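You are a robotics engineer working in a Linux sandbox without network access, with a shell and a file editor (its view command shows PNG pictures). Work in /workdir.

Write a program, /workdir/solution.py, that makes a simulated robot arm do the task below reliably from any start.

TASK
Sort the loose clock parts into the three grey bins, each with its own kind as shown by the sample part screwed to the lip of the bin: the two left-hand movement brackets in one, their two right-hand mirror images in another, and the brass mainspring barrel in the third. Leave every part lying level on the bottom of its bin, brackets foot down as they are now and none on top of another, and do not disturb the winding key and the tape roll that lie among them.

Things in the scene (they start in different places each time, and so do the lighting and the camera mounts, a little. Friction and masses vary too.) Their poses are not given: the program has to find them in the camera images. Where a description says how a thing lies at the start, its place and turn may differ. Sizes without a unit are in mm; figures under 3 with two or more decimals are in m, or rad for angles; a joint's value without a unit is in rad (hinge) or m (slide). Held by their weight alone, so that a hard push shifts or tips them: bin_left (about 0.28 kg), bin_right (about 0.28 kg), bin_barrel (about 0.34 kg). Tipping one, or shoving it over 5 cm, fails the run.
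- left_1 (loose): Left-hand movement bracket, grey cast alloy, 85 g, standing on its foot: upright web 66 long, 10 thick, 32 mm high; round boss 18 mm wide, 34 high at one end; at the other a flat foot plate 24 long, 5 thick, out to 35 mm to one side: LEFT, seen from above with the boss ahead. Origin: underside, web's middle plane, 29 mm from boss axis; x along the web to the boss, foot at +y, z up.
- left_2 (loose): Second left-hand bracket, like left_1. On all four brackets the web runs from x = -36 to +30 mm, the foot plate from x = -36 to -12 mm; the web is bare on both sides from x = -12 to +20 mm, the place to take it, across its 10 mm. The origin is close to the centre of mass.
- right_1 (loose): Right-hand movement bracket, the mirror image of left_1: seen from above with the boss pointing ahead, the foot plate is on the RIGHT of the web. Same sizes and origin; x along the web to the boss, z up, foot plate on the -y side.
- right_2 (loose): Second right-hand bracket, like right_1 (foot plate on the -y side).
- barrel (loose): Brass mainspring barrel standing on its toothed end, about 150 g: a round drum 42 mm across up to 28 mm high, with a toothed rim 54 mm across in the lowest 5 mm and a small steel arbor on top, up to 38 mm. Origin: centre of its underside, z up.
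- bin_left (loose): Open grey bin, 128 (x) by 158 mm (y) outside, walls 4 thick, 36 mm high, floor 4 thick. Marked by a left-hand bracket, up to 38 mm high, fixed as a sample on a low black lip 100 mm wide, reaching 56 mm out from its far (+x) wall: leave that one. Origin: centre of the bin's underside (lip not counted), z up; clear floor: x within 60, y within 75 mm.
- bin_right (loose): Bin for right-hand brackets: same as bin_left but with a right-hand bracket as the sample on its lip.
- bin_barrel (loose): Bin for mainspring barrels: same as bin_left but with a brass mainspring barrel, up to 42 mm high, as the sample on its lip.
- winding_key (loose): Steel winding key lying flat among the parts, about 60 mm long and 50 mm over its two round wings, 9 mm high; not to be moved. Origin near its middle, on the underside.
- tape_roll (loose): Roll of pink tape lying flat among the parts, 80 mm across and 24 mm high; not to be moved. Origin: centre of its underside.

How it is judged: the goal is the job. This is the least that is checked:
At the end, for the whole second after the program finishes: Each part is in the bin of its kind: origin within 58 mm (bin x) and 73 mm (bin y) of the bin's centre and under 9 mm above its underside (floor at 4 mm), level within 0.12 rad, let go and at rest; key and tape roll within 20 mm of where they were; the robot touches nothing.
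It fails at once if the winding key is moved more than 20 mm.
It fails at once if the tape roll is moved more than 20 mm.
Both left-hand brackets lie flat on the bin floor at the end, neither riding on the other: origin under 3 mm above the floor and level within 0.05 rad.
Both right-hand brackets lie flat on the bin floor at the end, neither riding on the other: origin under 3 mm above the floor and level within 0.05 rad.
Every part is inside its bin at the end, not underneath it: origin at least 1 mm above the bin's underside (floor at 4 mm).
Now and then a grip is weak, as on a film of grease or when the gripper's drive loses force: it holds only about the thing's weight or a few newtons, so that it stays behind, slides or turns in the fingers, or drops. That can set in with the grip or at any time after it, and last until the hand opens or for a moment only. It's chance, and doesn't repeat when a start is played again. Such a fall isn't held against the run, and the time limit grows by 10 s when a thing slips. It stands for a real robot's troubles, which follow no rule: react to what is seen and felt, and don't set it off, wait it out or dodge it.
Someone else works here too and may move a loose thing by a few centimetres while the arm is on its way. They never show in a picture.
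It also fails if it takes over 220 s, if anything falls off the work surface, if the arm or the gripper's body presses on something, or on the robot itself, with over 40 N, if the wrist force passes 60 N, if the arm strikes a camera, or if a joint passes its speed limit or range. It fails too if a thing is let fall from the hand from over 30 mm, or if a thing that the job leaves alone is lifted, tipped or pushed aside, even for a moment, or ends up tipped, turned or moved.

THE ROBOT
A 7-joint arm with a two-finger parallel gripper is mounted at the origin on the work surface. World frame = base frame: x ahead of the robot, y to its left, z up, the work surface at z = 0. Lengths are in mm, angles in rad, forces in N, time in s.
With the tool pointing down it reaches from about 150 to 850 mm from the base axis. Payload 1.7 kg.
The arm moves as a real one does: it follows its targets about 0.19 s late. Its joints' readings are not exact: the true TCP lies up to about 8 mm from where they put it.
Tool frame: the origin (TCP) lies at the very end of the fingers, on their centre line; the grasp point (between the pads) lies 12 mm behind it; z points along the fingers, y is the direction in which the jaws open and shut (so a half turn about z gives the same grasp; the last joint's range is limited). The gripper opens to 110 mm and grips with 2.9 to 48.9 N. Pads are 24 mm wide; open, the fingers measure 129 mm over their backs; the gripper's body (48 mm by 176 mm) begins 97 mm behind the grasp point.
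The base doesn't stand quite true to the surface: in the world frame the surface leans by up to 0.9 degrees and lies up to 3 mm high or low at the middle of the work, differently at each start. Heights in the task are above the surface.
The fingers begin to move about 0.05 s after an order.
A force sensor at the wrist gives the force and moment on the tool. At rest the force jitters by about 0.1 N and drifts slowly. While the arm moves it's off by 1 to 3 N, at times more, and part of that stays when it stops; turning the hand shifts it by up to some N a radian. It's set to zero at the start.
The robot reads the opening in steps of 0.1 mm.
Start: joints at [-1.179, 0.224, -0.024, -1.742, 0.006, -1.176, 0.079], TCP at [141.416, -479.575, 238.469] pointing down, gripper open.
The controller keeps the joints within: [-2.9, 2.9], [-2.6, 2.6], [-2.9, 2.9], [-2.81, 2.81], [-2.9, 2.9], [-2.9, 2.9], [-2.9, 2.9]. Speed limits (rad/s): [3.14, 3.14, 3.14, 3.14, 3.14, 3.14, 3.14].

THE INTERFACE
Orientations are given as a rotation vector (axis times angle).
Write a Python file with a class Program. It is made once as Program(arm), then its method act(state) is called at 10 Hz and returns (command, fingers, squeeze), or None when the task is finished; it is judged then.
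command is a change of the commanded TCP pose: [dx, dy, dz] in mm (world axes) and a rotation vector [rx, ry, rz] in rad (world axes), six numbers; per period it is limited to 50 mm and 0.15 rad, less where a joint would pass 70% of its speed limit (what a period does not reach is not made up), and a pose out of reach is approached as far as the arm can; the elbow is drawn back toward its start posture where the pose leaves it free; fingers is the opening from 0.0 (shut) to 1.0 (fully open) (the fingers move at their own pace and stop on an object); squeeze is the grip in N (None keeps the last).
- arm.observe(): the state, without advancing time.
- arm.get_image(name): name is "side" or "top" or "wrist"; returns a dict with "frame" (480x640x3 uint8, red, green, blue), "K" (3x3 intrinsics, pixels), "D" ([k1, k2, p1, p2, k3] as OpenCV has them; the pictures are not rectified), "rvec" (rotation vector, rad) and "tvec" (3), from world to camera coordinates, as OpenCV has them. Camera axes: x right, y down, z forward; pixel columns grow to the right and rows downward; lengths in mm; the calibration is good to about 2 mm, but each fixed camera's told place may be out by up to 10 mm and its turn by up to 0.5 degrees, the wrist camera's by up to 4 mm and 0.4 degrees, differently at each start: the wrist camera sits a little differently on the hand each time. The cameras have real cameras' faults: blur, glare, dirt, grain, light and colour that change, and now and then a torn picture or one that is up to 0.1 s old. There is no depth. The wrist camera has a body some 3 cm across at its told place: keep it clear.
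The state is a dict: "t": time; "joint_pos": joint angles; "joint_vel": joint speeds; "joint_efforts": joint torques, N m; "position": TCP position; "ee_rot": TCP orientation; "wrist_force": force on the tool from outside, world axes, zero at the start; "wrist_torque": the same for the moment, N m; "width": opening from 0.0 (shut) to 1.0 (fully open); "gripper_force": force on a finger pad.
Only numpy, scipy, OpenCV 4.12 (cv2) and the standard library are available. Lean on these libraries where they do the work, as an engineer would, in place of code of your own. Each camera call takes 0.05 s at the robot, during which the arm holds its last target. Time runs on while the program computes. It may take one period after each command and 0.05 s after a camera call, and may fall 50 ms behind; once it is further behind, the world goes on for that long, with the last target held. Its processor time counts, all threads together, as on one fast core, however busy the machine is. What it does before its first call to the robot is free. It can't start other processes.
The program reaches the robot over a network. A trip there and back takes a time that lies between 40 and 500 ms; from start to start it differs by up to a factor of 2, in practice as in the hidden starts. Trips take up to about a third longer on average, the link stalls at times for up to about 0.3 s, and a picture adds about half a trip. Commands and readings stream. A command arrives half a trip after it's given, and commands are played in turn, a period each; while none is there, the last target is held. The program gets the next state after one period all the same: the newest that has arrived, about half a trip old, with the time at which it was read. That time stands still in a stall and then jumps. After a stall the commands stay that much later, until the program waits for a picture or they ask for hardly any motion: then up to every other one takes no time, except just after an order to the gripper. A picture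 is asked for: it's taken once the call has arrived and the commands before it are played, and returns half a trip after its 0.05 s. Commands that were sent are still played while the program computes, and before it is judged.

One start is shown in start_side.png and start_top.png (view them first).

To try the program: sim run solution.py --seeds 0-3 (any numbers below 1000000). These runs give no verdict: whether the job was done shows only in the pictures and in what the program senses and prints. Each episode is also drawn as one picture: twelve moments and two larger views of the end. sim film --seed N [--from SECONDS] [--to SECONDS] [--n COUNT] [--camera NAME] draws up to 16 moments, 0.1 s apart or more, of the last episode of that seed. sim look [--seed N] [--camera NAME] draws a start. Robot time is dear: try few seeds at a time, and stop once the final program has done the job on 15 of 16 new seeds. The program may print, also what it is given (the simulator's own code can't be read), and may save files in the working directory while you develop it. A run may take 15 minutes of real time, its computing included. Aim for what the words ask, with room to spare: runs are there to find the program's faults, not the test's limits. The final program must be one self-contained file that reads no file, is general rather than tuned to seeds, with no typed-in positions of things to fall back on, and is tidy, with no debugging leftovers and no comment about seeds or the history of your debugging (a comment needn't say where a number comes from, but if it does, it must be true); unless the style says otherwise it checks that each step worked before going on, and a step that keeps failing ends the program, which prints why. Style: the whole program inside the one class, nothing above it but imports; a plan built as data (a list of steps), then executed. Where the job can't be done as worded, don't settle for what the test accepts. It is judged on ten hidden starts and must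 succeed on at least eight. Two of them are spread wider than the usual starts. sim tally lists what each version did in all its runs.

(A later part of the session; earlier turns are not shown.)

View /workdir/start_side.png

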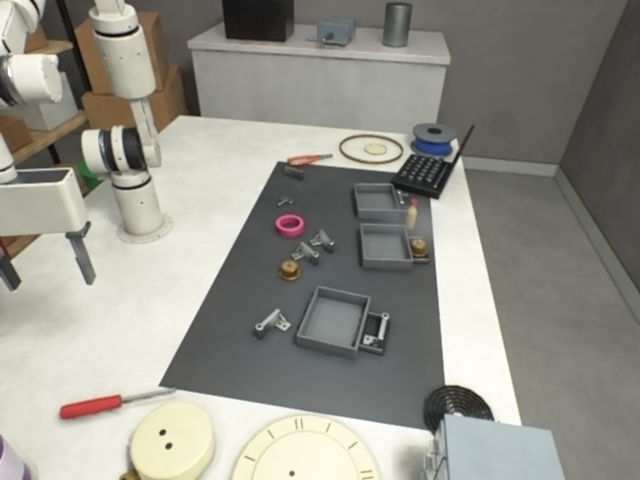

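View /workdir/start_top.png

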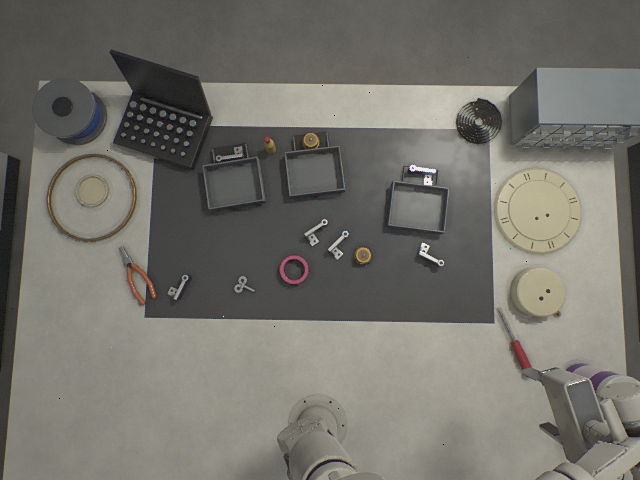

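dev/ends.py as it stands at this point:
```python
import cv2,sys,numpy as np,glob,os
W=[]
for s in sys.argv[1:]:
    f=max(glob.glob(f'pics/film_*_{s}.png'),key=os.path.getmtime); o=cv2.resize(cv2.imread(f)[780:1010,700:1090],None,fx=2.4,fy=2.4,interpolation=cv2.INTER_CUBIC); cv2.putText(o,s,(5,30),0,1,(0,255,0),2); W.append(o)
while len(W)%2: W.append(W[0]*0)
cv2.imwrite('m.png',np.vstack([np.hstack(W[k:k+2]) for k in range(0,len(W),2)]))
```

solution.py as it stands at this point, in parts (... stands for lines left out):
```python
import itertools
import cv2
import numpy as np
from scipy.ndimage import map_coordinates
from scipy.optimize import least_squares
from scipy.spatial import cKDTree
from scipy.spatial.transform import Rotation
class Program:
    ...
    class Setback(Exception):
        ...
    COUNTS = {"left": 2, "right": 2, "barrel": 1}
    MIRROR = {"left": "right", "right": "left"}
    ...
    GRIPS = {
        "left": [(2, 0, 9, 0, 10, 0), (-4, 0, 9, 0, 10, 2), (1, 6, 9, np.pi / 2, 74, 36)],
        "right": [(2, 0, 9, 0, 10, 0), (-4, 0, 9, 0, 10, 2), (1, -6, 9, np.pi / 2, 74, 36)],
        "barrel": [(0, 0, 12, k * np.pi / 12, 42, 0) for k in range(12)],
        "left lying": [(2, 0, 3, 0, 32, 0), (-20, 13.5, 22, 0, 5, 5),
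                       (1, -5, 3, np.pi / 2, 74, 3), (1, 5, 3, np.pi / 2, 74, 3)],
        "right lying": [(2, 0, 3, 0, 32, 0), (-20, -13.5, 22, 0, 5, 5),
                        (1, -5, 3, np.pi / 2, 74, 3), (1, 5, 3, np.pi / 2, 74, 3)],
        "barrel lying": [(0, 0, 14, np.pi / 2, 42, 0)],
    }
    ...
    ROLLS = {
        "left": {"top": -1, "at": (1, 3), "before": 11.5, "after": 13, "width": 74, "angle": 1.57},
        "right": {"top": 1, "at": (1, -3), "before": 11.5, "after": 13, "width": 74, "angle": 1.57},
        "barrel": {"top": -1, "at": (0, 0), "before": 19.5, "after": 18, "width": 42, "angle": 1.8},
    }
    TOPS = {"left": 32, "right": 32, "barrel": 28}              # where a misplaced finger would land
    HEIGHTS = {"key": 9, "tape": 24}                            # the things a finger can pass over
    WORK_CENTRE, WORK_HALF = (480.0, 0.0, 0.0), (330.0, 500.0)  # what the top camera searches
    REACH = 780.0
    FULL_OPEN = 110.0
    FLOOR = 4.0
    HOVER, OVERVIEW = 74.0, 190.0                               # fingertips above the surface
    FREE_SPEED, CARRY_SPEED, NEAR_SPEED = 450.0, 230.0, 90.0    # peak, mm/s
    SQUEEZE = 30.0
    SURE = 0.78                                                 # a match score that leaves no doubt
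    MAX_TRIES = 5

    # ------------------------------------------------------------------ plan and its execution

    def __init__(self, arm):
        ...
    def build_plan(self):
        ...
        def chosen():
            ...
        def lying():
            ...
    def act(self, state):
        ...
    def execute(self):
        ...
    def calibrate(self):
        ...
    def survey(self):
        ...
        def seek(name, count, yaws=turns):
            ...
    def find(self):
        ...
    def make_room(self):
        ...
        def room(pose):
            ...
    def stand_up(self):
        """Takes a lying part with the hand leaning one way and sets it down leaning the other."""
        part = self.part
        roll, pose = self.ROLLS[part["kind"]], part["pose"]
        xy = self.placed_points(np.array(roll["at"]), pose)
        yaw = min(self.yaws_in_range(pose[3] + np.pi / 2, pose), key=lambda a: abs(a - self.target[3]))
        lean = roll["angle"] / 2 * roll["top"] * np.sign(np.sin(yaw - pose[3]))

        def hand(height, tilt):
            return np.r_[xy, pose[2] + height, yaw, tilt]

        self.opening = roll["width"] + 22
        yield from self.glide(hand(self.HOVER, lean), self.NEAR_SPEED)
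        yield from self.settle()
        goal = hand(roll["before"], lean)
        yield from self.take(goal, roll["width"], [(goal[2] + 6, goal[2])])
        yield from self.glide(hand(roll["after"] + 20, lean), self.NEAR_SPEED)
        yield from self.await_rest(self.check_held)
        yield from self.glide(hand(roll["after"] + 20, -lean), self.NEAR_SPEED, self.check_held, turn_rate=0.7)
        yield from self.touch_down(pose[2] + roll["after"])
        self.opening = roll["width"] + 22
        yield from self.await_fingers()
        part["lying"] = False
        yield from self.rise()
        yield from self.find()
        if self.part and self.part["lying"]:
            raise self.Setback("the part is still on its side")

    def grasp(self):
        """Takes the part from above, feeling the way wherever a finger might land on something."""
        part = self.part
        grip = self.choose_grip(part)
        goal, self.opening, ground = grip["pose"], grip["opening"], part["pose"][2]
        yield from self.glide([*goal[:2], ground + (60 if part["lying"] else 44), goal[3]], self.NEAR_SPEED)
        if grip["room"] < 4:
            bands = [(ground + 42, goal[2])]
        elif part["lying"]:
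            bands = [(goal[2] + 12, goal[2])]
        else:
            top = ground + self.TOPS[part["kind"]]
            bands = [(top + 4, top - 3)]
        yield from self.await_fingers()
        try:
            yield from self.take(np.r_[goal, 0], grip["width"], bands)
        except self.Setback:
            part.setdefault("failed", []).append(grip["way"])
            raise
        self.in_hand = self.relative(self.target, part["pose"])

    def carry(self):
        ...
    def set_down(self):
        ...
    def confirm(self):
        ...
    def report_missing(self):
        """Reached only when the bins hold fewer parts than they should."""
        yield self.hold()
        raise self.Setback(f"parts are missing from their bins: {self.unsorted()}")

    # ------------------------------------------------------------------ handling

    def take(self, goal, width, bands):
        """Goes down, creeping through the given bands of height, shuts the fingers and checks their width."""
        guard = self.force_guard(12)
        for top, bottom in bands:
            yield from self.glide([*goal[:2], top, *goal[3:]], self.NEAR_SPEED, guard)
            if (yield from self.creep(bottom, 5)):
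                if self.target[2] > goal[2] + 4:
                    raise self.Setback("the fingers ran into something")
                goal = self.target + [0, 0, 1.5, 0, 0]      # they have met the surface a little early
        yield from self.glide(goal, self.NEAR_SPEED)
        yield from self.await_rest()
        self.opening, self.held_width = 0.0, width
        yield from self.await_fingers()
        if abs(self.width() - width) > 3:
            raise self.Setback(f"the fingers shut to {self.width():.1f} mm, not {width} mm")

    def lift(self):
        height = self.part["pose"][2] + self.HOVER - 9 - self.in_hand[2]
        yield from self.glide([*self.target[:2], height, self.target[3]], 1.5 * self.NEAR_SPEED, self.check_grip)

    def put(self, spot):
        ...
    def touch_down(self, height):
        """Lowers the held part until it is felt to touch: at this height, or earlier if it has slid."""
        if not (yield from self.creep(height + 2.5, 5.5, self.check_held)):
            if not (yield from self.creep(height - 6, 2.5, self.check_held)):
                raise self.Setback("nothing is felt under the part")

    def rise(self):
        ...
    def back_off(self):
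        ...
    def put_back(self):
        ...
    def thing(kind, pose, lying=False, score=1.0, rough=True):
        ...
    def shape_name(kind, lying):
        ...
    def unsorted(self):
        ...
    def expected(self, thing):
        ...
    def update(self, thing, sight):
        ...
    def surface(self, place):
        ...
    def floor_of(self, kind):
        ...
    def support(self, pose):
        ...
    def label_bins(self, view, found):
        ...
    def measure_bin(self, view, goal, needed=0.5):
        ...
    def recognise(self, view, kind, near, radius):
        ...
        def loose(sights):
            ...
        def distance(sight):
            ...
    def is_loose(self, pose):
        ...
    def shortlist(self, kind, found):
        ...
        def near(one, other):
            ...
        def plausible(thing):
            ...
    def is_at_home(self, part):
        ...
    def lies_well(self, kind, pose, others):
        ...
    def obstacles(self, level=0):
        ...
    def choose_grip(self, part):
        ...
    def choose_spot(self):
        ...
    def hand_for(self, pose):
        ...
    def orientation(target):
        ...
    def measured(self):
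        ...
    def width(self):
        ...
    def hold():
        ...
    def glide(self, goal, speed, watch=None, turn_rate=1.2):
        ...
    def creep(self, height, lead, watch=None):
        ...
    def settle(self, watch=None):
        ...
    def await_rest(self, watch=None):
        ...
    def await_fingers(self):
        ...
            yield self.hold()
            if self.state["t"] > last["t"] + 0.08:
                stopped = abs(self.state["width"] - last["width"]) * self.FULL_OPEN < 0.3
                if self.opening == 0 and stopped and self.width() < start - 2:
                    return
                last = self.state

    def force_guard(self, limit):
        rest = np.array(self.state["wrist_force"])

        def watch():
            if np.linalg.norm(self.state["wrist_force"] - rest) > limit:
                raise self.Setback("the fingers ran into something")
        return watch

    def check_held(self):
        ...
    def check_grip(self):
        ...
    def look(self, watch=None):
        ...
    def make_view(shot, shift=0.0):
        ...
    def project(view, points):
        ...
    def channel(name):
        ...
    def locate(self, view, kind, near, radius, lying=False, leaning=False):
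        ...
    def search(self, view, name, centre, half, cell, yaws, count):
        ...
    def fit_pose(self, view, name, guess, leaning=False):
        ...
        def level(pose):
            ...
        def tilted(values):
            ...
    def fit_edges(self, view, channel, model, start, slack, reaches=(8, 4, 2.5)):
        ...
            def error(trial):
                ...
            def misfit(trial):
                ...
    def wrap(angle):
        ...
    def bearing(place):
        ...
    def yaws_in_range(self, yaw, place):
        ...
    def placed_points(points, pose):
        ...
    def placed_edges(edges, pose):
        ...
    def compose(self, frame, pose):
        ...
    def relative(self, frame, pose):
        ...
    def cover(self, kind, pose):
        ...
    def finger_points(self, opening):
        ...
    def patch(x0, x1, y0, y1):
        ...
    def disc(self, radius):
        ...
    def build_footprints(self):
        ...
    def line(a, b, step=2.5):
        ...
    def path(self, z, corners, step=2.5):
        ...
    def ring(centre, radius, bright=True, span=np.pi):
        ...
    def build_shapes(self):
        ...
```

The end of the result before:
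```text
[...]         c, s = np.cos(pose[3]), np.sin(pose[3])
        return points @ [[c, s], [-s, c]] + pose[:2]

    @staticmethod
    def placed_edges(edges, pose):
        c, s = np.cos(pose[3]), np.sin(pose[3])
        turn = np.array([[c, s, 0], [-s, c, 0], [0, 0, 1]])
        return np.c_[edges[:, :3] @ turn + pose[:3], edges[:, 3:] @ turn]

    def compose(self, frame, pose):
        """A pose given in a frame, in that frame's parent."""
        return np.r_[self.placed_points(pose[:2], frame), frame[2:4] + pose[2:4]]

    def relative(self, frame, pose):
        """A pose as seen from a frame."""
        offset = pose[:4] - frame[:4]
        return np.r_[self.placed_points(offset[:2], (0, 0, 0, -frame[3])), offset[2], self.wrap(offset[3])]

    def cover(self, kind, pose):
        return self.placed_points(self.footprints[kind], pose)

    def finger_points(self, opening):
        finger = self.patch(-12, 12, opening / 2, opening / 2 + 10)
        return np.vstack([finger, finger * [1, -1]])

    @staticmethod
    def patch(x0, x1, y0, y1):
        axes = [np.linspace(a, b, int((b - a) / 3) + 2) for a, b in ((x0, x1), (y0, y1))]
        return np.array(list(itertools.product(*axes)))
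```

```bash
cd /workdir; python3 - <<'E'
exec(open('/workdir/dev/ed.py').read())
between("    def take(self","        yield from self.glide(goal, self.NEAR_SPEED)\n        yield from self.await_rest()\n        self.opening",'''    def take(self, goal, width, upper, lower):
        """Goes down, creeping from the upper to the lower height, shuts the fingers and checks their width."""
        yield from self.glide([*goal[:2], upper, *goal[3:]], self.NEAR_SPEED, self.force_guard(12))
        if (yield from self.creep(lower, 5)):
            if self.target[2] > goal[2] + 4:
                raise self.Setback("the fingers ran into something")
            goal = self.target + [0, 0, 1.5, 0, 0]      # they have met the surface a little early
''')
rep('roll["width"], [(goal[2] + 6, goal[2])])','roll["width"], goal[2] + 6, goal[2])')
rep("bands = [(ground + 42, goal[2])]","upper, lower = ground + 42, goal[2]")
rep("bands = [(goal[2] + 12, goal[2])]","upper, lower = goal[2] + 12, goal[2]")
rep("bands = [(top + 4, top - 3)]","upper, lower = top + 4, top - 3")
rep('grip["width"], bands)','grip["width"], upper, lower)')
rep('''        """Lowers the held part until it is felt to touch: at this height, or earlier if it has slid."""
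''','''        """Lowers the held part until it is felt to touch: at this height, or earlier if it has slid.

        A weak grip yields without a force to feel, so the search also ends a little below the height.
        """
''')
rep('''            if not (yield from self.creep(height - 6, 2.5, self.check_held)):
                raise self.Setback("nothing is felt under the part")
''','''            yield from self.creep(height - 6, 2.5, self.check_held)
''')
rep('''        height = self.part["pose"][2] + self.HOVER - 9 - self.in_hand[2]
''','''        """Raises the held part's underside well clear of the bins' rims."""
        height = self.part["pose"][2] + self.CARRY_HEIGHT - self.in_hand[2]
''')
rep("    FREE_SPEED, CARRY","    CARRY_HEIGHT = 65.0                                         # underside of a carried part\n    FREE_SPEED, CARRY")
rep('''    def force_guard(self, limit):
''','''    def force_guard(self, limit):
        """A watch for `glide` that objects when the wrist force changes by more than the limit."""
''')
rep("    REACH = 780.0\n","    REACH = 780.0                                               # farthest sighting worth a visit\n")
rep("    FLOOR = 4.0\n","    FLOOR = 4.0                                                 # thickness of a bin's floor\n")
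save()
E
awk 'length>120' solution.py; md5sum solution.py; sim run solution.py --seeds 200-203; sim run solution.py --seeds 204-207
```

```text
9d2d71348e29b8583e9e5e86a5ba9fe9  solution.py
seed 200: ran (115.78 s, 1.87 s of it while the program computed)
  peaks (forces smoothed over 0.04 s; joint_speed as a share of its limit): {'wrist_N': 15.58, 'joint_speed': 0.49}
  printed:
    114.2 s: all parts are in their bins
seed 201: ran (106.32 s, 1.71 s of it while the program computed)
  peaks (forces smoothed over 0.04 s; joint_speed as a share of its limit): {'wrist_N': 12.97, 'joint_speed': 0.48}
  printed:
    104.8 s: all parts are in their bins
seed 202: ran (124.6 s, 2.05 s of it while the program computed)
  peaks (forces smoothed over 0.04 s; joint_speed as a share of its limit): {'wrist_N': 13.83, 'joint_speed': 0.51}
  printed:
    12.6 s: carry failed: the grip is only 4.7 N
    14.2 s: putting the part back failed: the part slipped out of the fingers
    123.0 s: all parts are in their bins
seed 203: ran (118.87 s, 1.63 s of it while the program computed)
  peaks (forces smoothed over 0.04 s; joint_speed as a share of its limit): {'wrist_N': 10.91, 'joint_speed': 0.42}; upsets: ['left_1 was moved 23 mm at 4.9 s']
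  printed:
    117.2 s: all parts are in their bins
seed 200 drawn, picture: /workdir/pics/film_28_200.png
seed 201 drawn, picture: /workdir/pics/film_28_201.png
seed 202 drawn, picture: /workdir/pics/film_28_202.png
seed 203 drawn, picture: /workdir/pics/film_28_203.png
4 run
seed 204: ran (118.31 s, 1.98 s of it while the program computed)
  peaks (forces smoothed over 0.04 s; joint_speed as a share of its limit): {'wrist_N': 11.02, 'joint_speed': 0.25}
  printed:
    116.7 s: all parts are in their bins
seed 205: ran (118.74 s, 2.09 s of it while the program computed)
  peaks (forces smoothed over 0.04 s; joint_speed as a share of its limit): {'wrist_N': 14.89, 'joint_speed': 0.48}; upsets: ['left_1 was moved 21 mm at 5.1 s']
  printed:
    117.1 s: all parts are in their bins
seed 206: ran (120.29 s, 1.65 s of it while the program computed)
  peaks (forces smoothed over 0.04 s; joint_speed as a share of its limit): {'wrist_N': 12.15, 'joint_speed': 0.43}; upsets: ['left_1 was moved 22 mm at 14.3 s']
  printed:
    118.7 s: all parts are in their bins
seed 207: ran (119.48 s, 2.07 s of it while the program computed)
  peaks (forces smoothed over 0.04 s; joint_speed as a share of its limit): {'wrist_N': 11.08, 'joint_speed': 0.46}; upsets: ['left_1 was moved 16 mm at 4.0 s']
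  printed:
    32.7 s: carry failed: the grip is only 5.6 N
    34.3 s: putting the part back failed: the part slipped out of the fingers
    117.9 s: all parts are in their bins
seed 204 drawn, picture: /workdir/pics/film_32_204.png
seed 205 drawn, picture: /workdir/pics/film_32_205.png
seed 206 drawn, picture: /workdir/pics/film_32_206.png
seed 207 drawn, picture: /workdir/pics/film_32_207.png
4 run
```

```bash
cd /workdir; python3 dev/ends.py 200 201 202 203 204 205 206 207; python3 -c "
import cv2; cv2.imwrite('m.png',cv2.resize(cv2.imread('m.png'),None,fx=.8,fy=.8,interpolation=cv2.INTER_AREA))"; sim film --seed 202 --from 12 --to 16.5 --n 12 --camera wrist; sim film --seed 207 --from 32 --to 36.5 --n 12 --camera wrist; ls -t pics | head -2; python3 -c "
import cv2,glob,numpy as np
cv2.imwrite('m2.png',np.vstack([cv2.imread(glob.glob(f'pics/part_*_{s}.png')[0]) for s in (202,207)]))"
```

View /workdir/m.png

View /workdir/m2.png

```text
picture: /workdir/pics/part_4_202.png
picture: /workdir/pics/part_5_207.png
part_5_207.png
part_4_202.png
```

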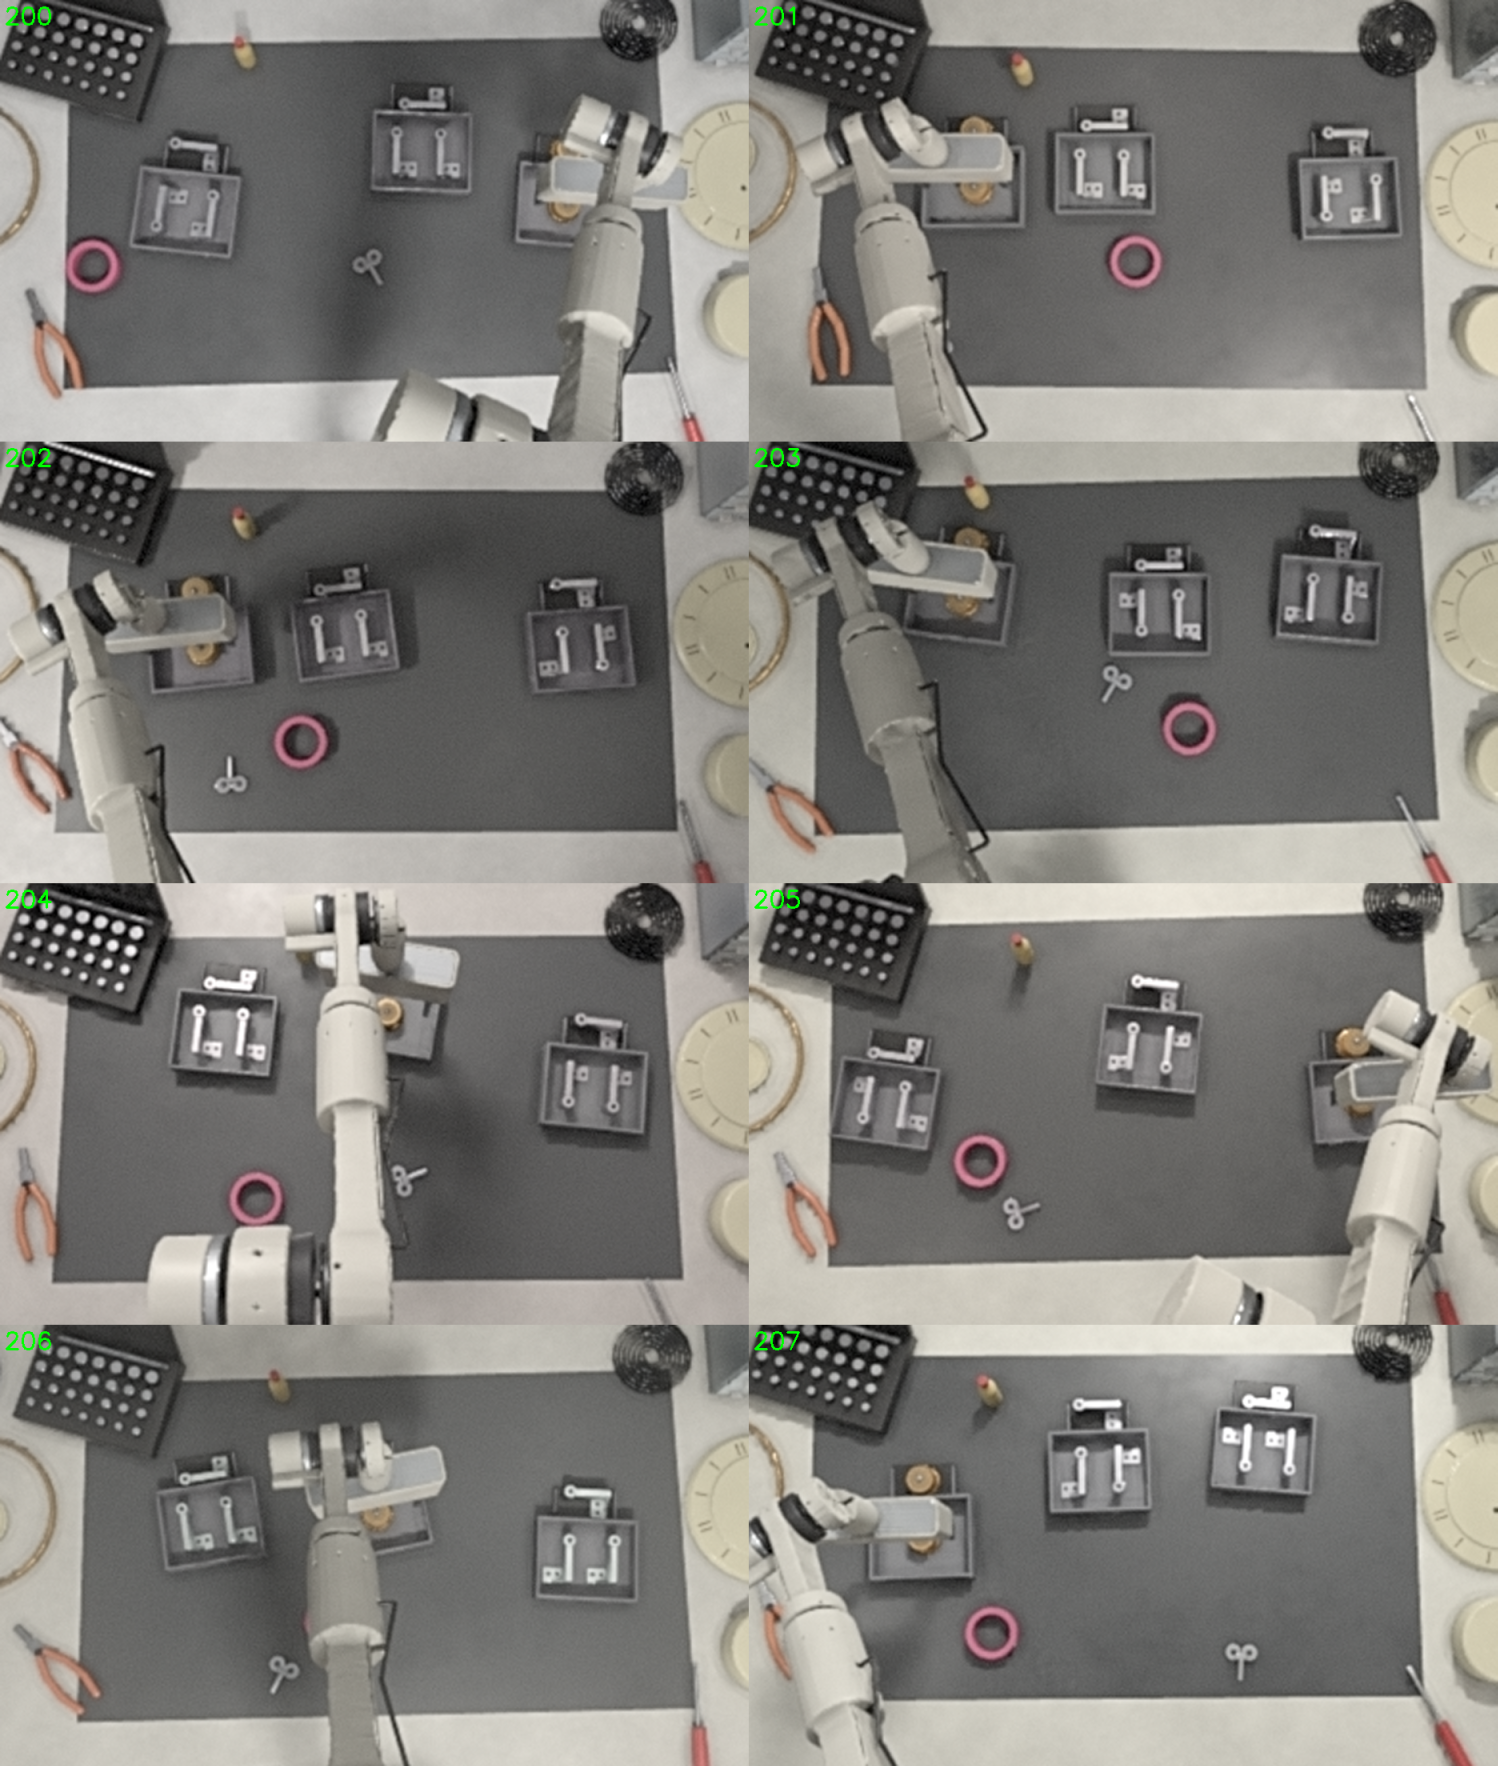

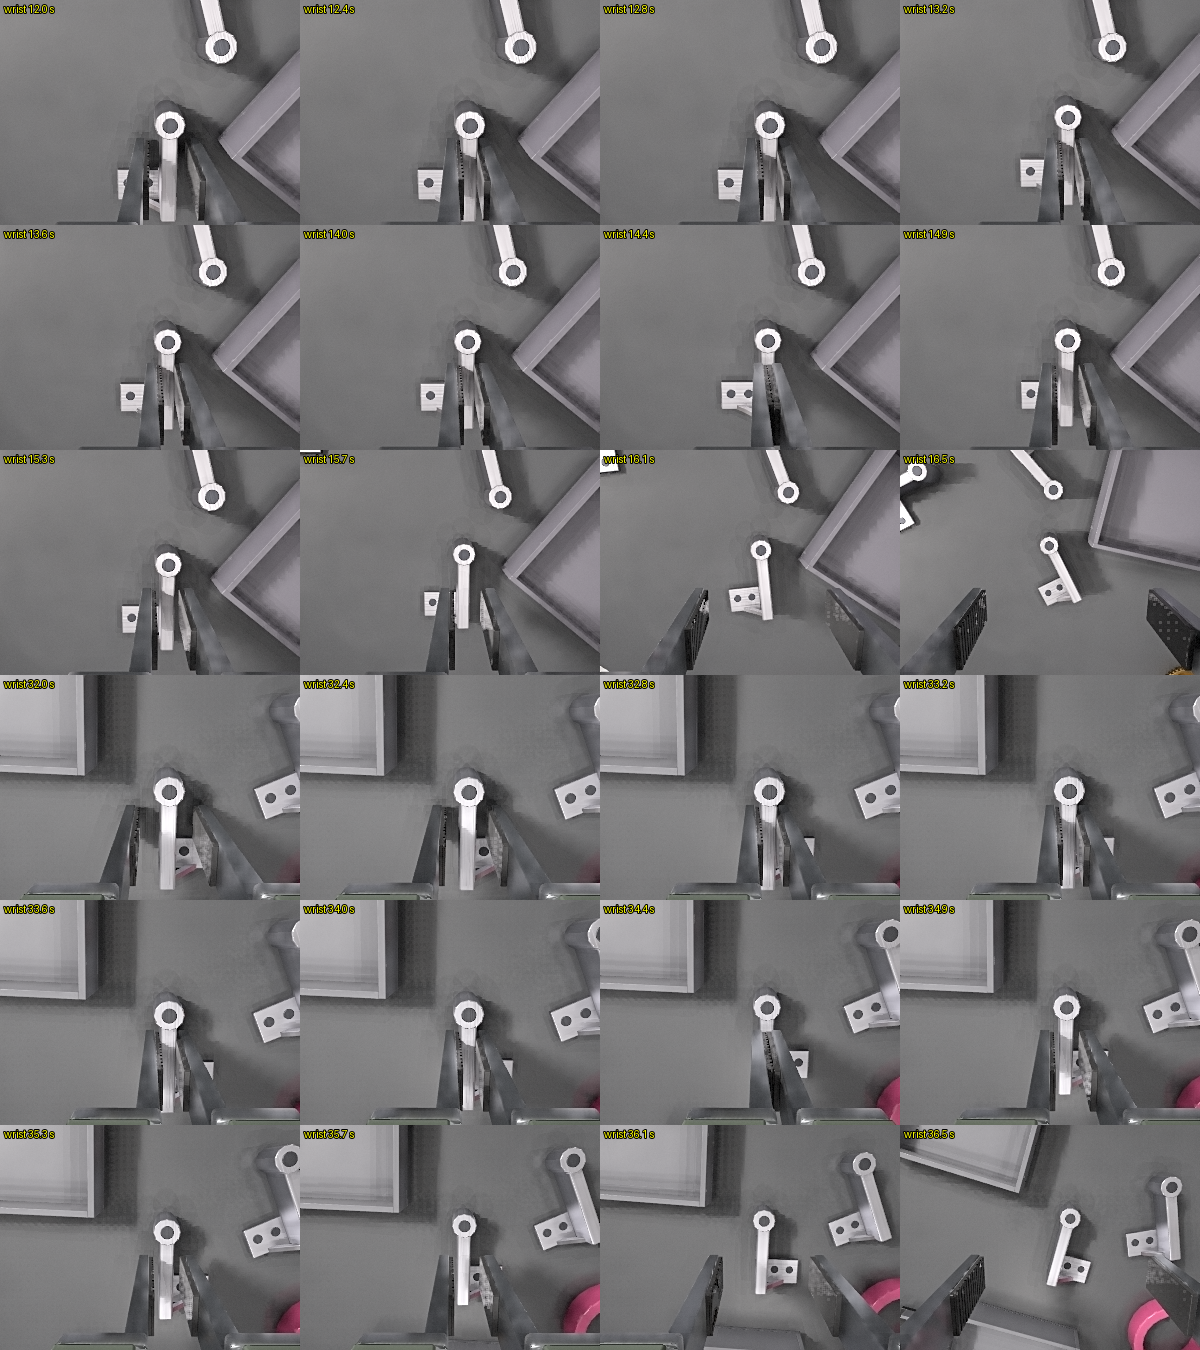

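```bash
cd /workdir; sim run solution.py --seeds 208-211 | grep -v drawn; sim run solution.py --seeds 212-215 | grep -v drawn; python3 dev/ends.py 208 209 210 211 212 213 214 215; python3 -c "
import cv2; cv2.imwrite('m.png',cv2.resize(cv2.imread('m.png'),None,fx=.8,fy=.8,interpolation=cv2.INTER_AREA))"; md5sum solution.py; sim tally
```

View /workdir/m.png

```text
seed 208: ran (115.49 s, 1.5 s of it while the program computed)
  peaks (forces smoothed over 0.04 s; joint_speed as a share of its limit): {'wrist_N': 10.68, 'joint_speed': 0.35}
  printed:
    113.9 s: all parts are in their bins
seed 209: ran (103.4 s, 1.99 s of it while the program computed)
  peaks (forces smoothed over 0.04 s; joint_speed as a share of its limit): {'wrist_N': 13.12, 'joint_speed': 0.44}
  printed:
    101.8 s: all parts are in their bins
seed 210: ran (118.98 s, 1.62 s of it while the program computed)
  peaks (forces smoothed over 0.04 s; joint_speed as a share of its limit): {'wrist_N': 10.8, 'joint_speed': 0.46}; upsets: ['left_1 was moved 23 mm at 4.2 s']
  printed:
    117.4 s: all parts are in their bins
seed 211: ran (100.73 s, 1.94 s of it while the program computed)
  peaks (forces smoothed over 0.04 s; joint_speed as a share of its limit): {'wrist_N': 14.47, 'joint_speed': 0.35}; upsets: ['left_1 was moved 22 mm at 4.7 s']
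  printed:
    99.2 s: all parts are in their bins
4 run
seed 212: ran (106.04 s, 1.46 s of it while the program computed)
  peaks (forces smoothed over 0.04 s; joint_speed as a share of its limit): {'wrist_N': 10.38, 'joint_speed': 0.48}
  printed:
    104.5 s: all parts are in their bins
seed 213: ran (109.21 s, 2.04 s of it while the program computed)
  peaks (forces smoothed over 0.04 s; joint_speed as a share of its limit): {'wrist_N': 14.43, 'joint_speed': 0.45}
  printed:
    107.6 s: all parts are in their bins
seed 214: ran (95.96 s, 1.67 s of it while the program computed)
  peaks (forces smoothed over 0.04 s; joint_speed as a share of its limit): {'wrist_N': 8.77, 'joint_speed': 0.55}; upsets: ['left_1 was moved 24 mm at 59.5 s']
  printed:
    94.5 s: all parts are in their bins
seed 215: ran (180.27 s, 5.18 s of it while the program computed)
  peaks (forces smoothed over 0.04 s; joint_speed as a share of its limit): {'wrist_N': 58.07, 'joint_speed': 0.57}; upsets: ['left_1 was moved 25 mm at 25.3 s']
  printed:
    66.5 s: confirm failed: the arm does not reach its target
    82.5 s: carry failed: the bin is not where it was last seen
    107.2 s: find failed: the left part is not where it was last seen
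    141.4 s: set_down failed: the arm does not go down
    168.1 s: carry failed: the bin is not where it was last seen
    Giving up after 5 tries: the bin is not where it was last seen
4 run
9d2d71348e29b8583e9e5e86a5ba9fe9  solution.py
versions 1-3: 7 runs
version 4, dev/devsol.py: 1 runs, on seeds 5; peak wrist force 9 N, highest fall 49 mm, largest shift of a thing to be left alone 4 mm
version 5, dev/devsol.py: 1 runs, on seeds 4; peak wrist force 22 N, highest fall 0 mm, largest shift of a thing to be left alone 0 mm
version 6, dev/devsol.py: 1 runs, on seeds 6; peak wrist force 19 N, highest fall 0 mm, largest shift of a thing to be left alone 0 mm
version 7, dev/devsol.py: 1 runs, on seeds 4; peak wrist force 10 N, highest fall 0 mm, largest shift of a thing to be left alone 0 mm
version 8, dev/devsol.py: 1 runs, on seeds 3; peak wrist force 10 N, highest fall 0 mm, largest shift of a thing to be left alone 0 mm
version 9, dev/devsol.py: 1 runs, on seeds 8; peak wrist force 12 N, highest fall 0 mm, largest shift of a thing to be left alone 0 mm
version 10, dev/devsol.py: 3 runs, on seeds 10-12; peak wrist force 12 N, highest fall 40 mm, largest shift of a thing to be left alone 0 mm
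version 11, dev/devsol.py: 1 runs, on seeds 10; peak wrist force 61 N, highest fall 24 mm, largest shift of a thing to be left alone 0 mm
version 12, dev/devsol.py: 2 runs, on seeds 13-14; peak wrist force 19 N, highest fall 32 mm, largest shift of a thing to be left alone 0 mm
version 13, dev/devsol.py: 1 runs, on seeds 10; peak wrist force 15 N, highest fall 23 mm, largest shift of a thing to be left alone 0 mm
version 14, solution.py: 4 runs, on seeds 100-103; peak wrist force 13 N, highest fall 0 mm, largest shift of a thing to be left alone 0 mm
version 15, solution.py as it stands: 16 runs, on seeds 200-215; peak wrist force 58 N, highest fall 0 mm, largest shift of a thing to be left alone 0 mm
```

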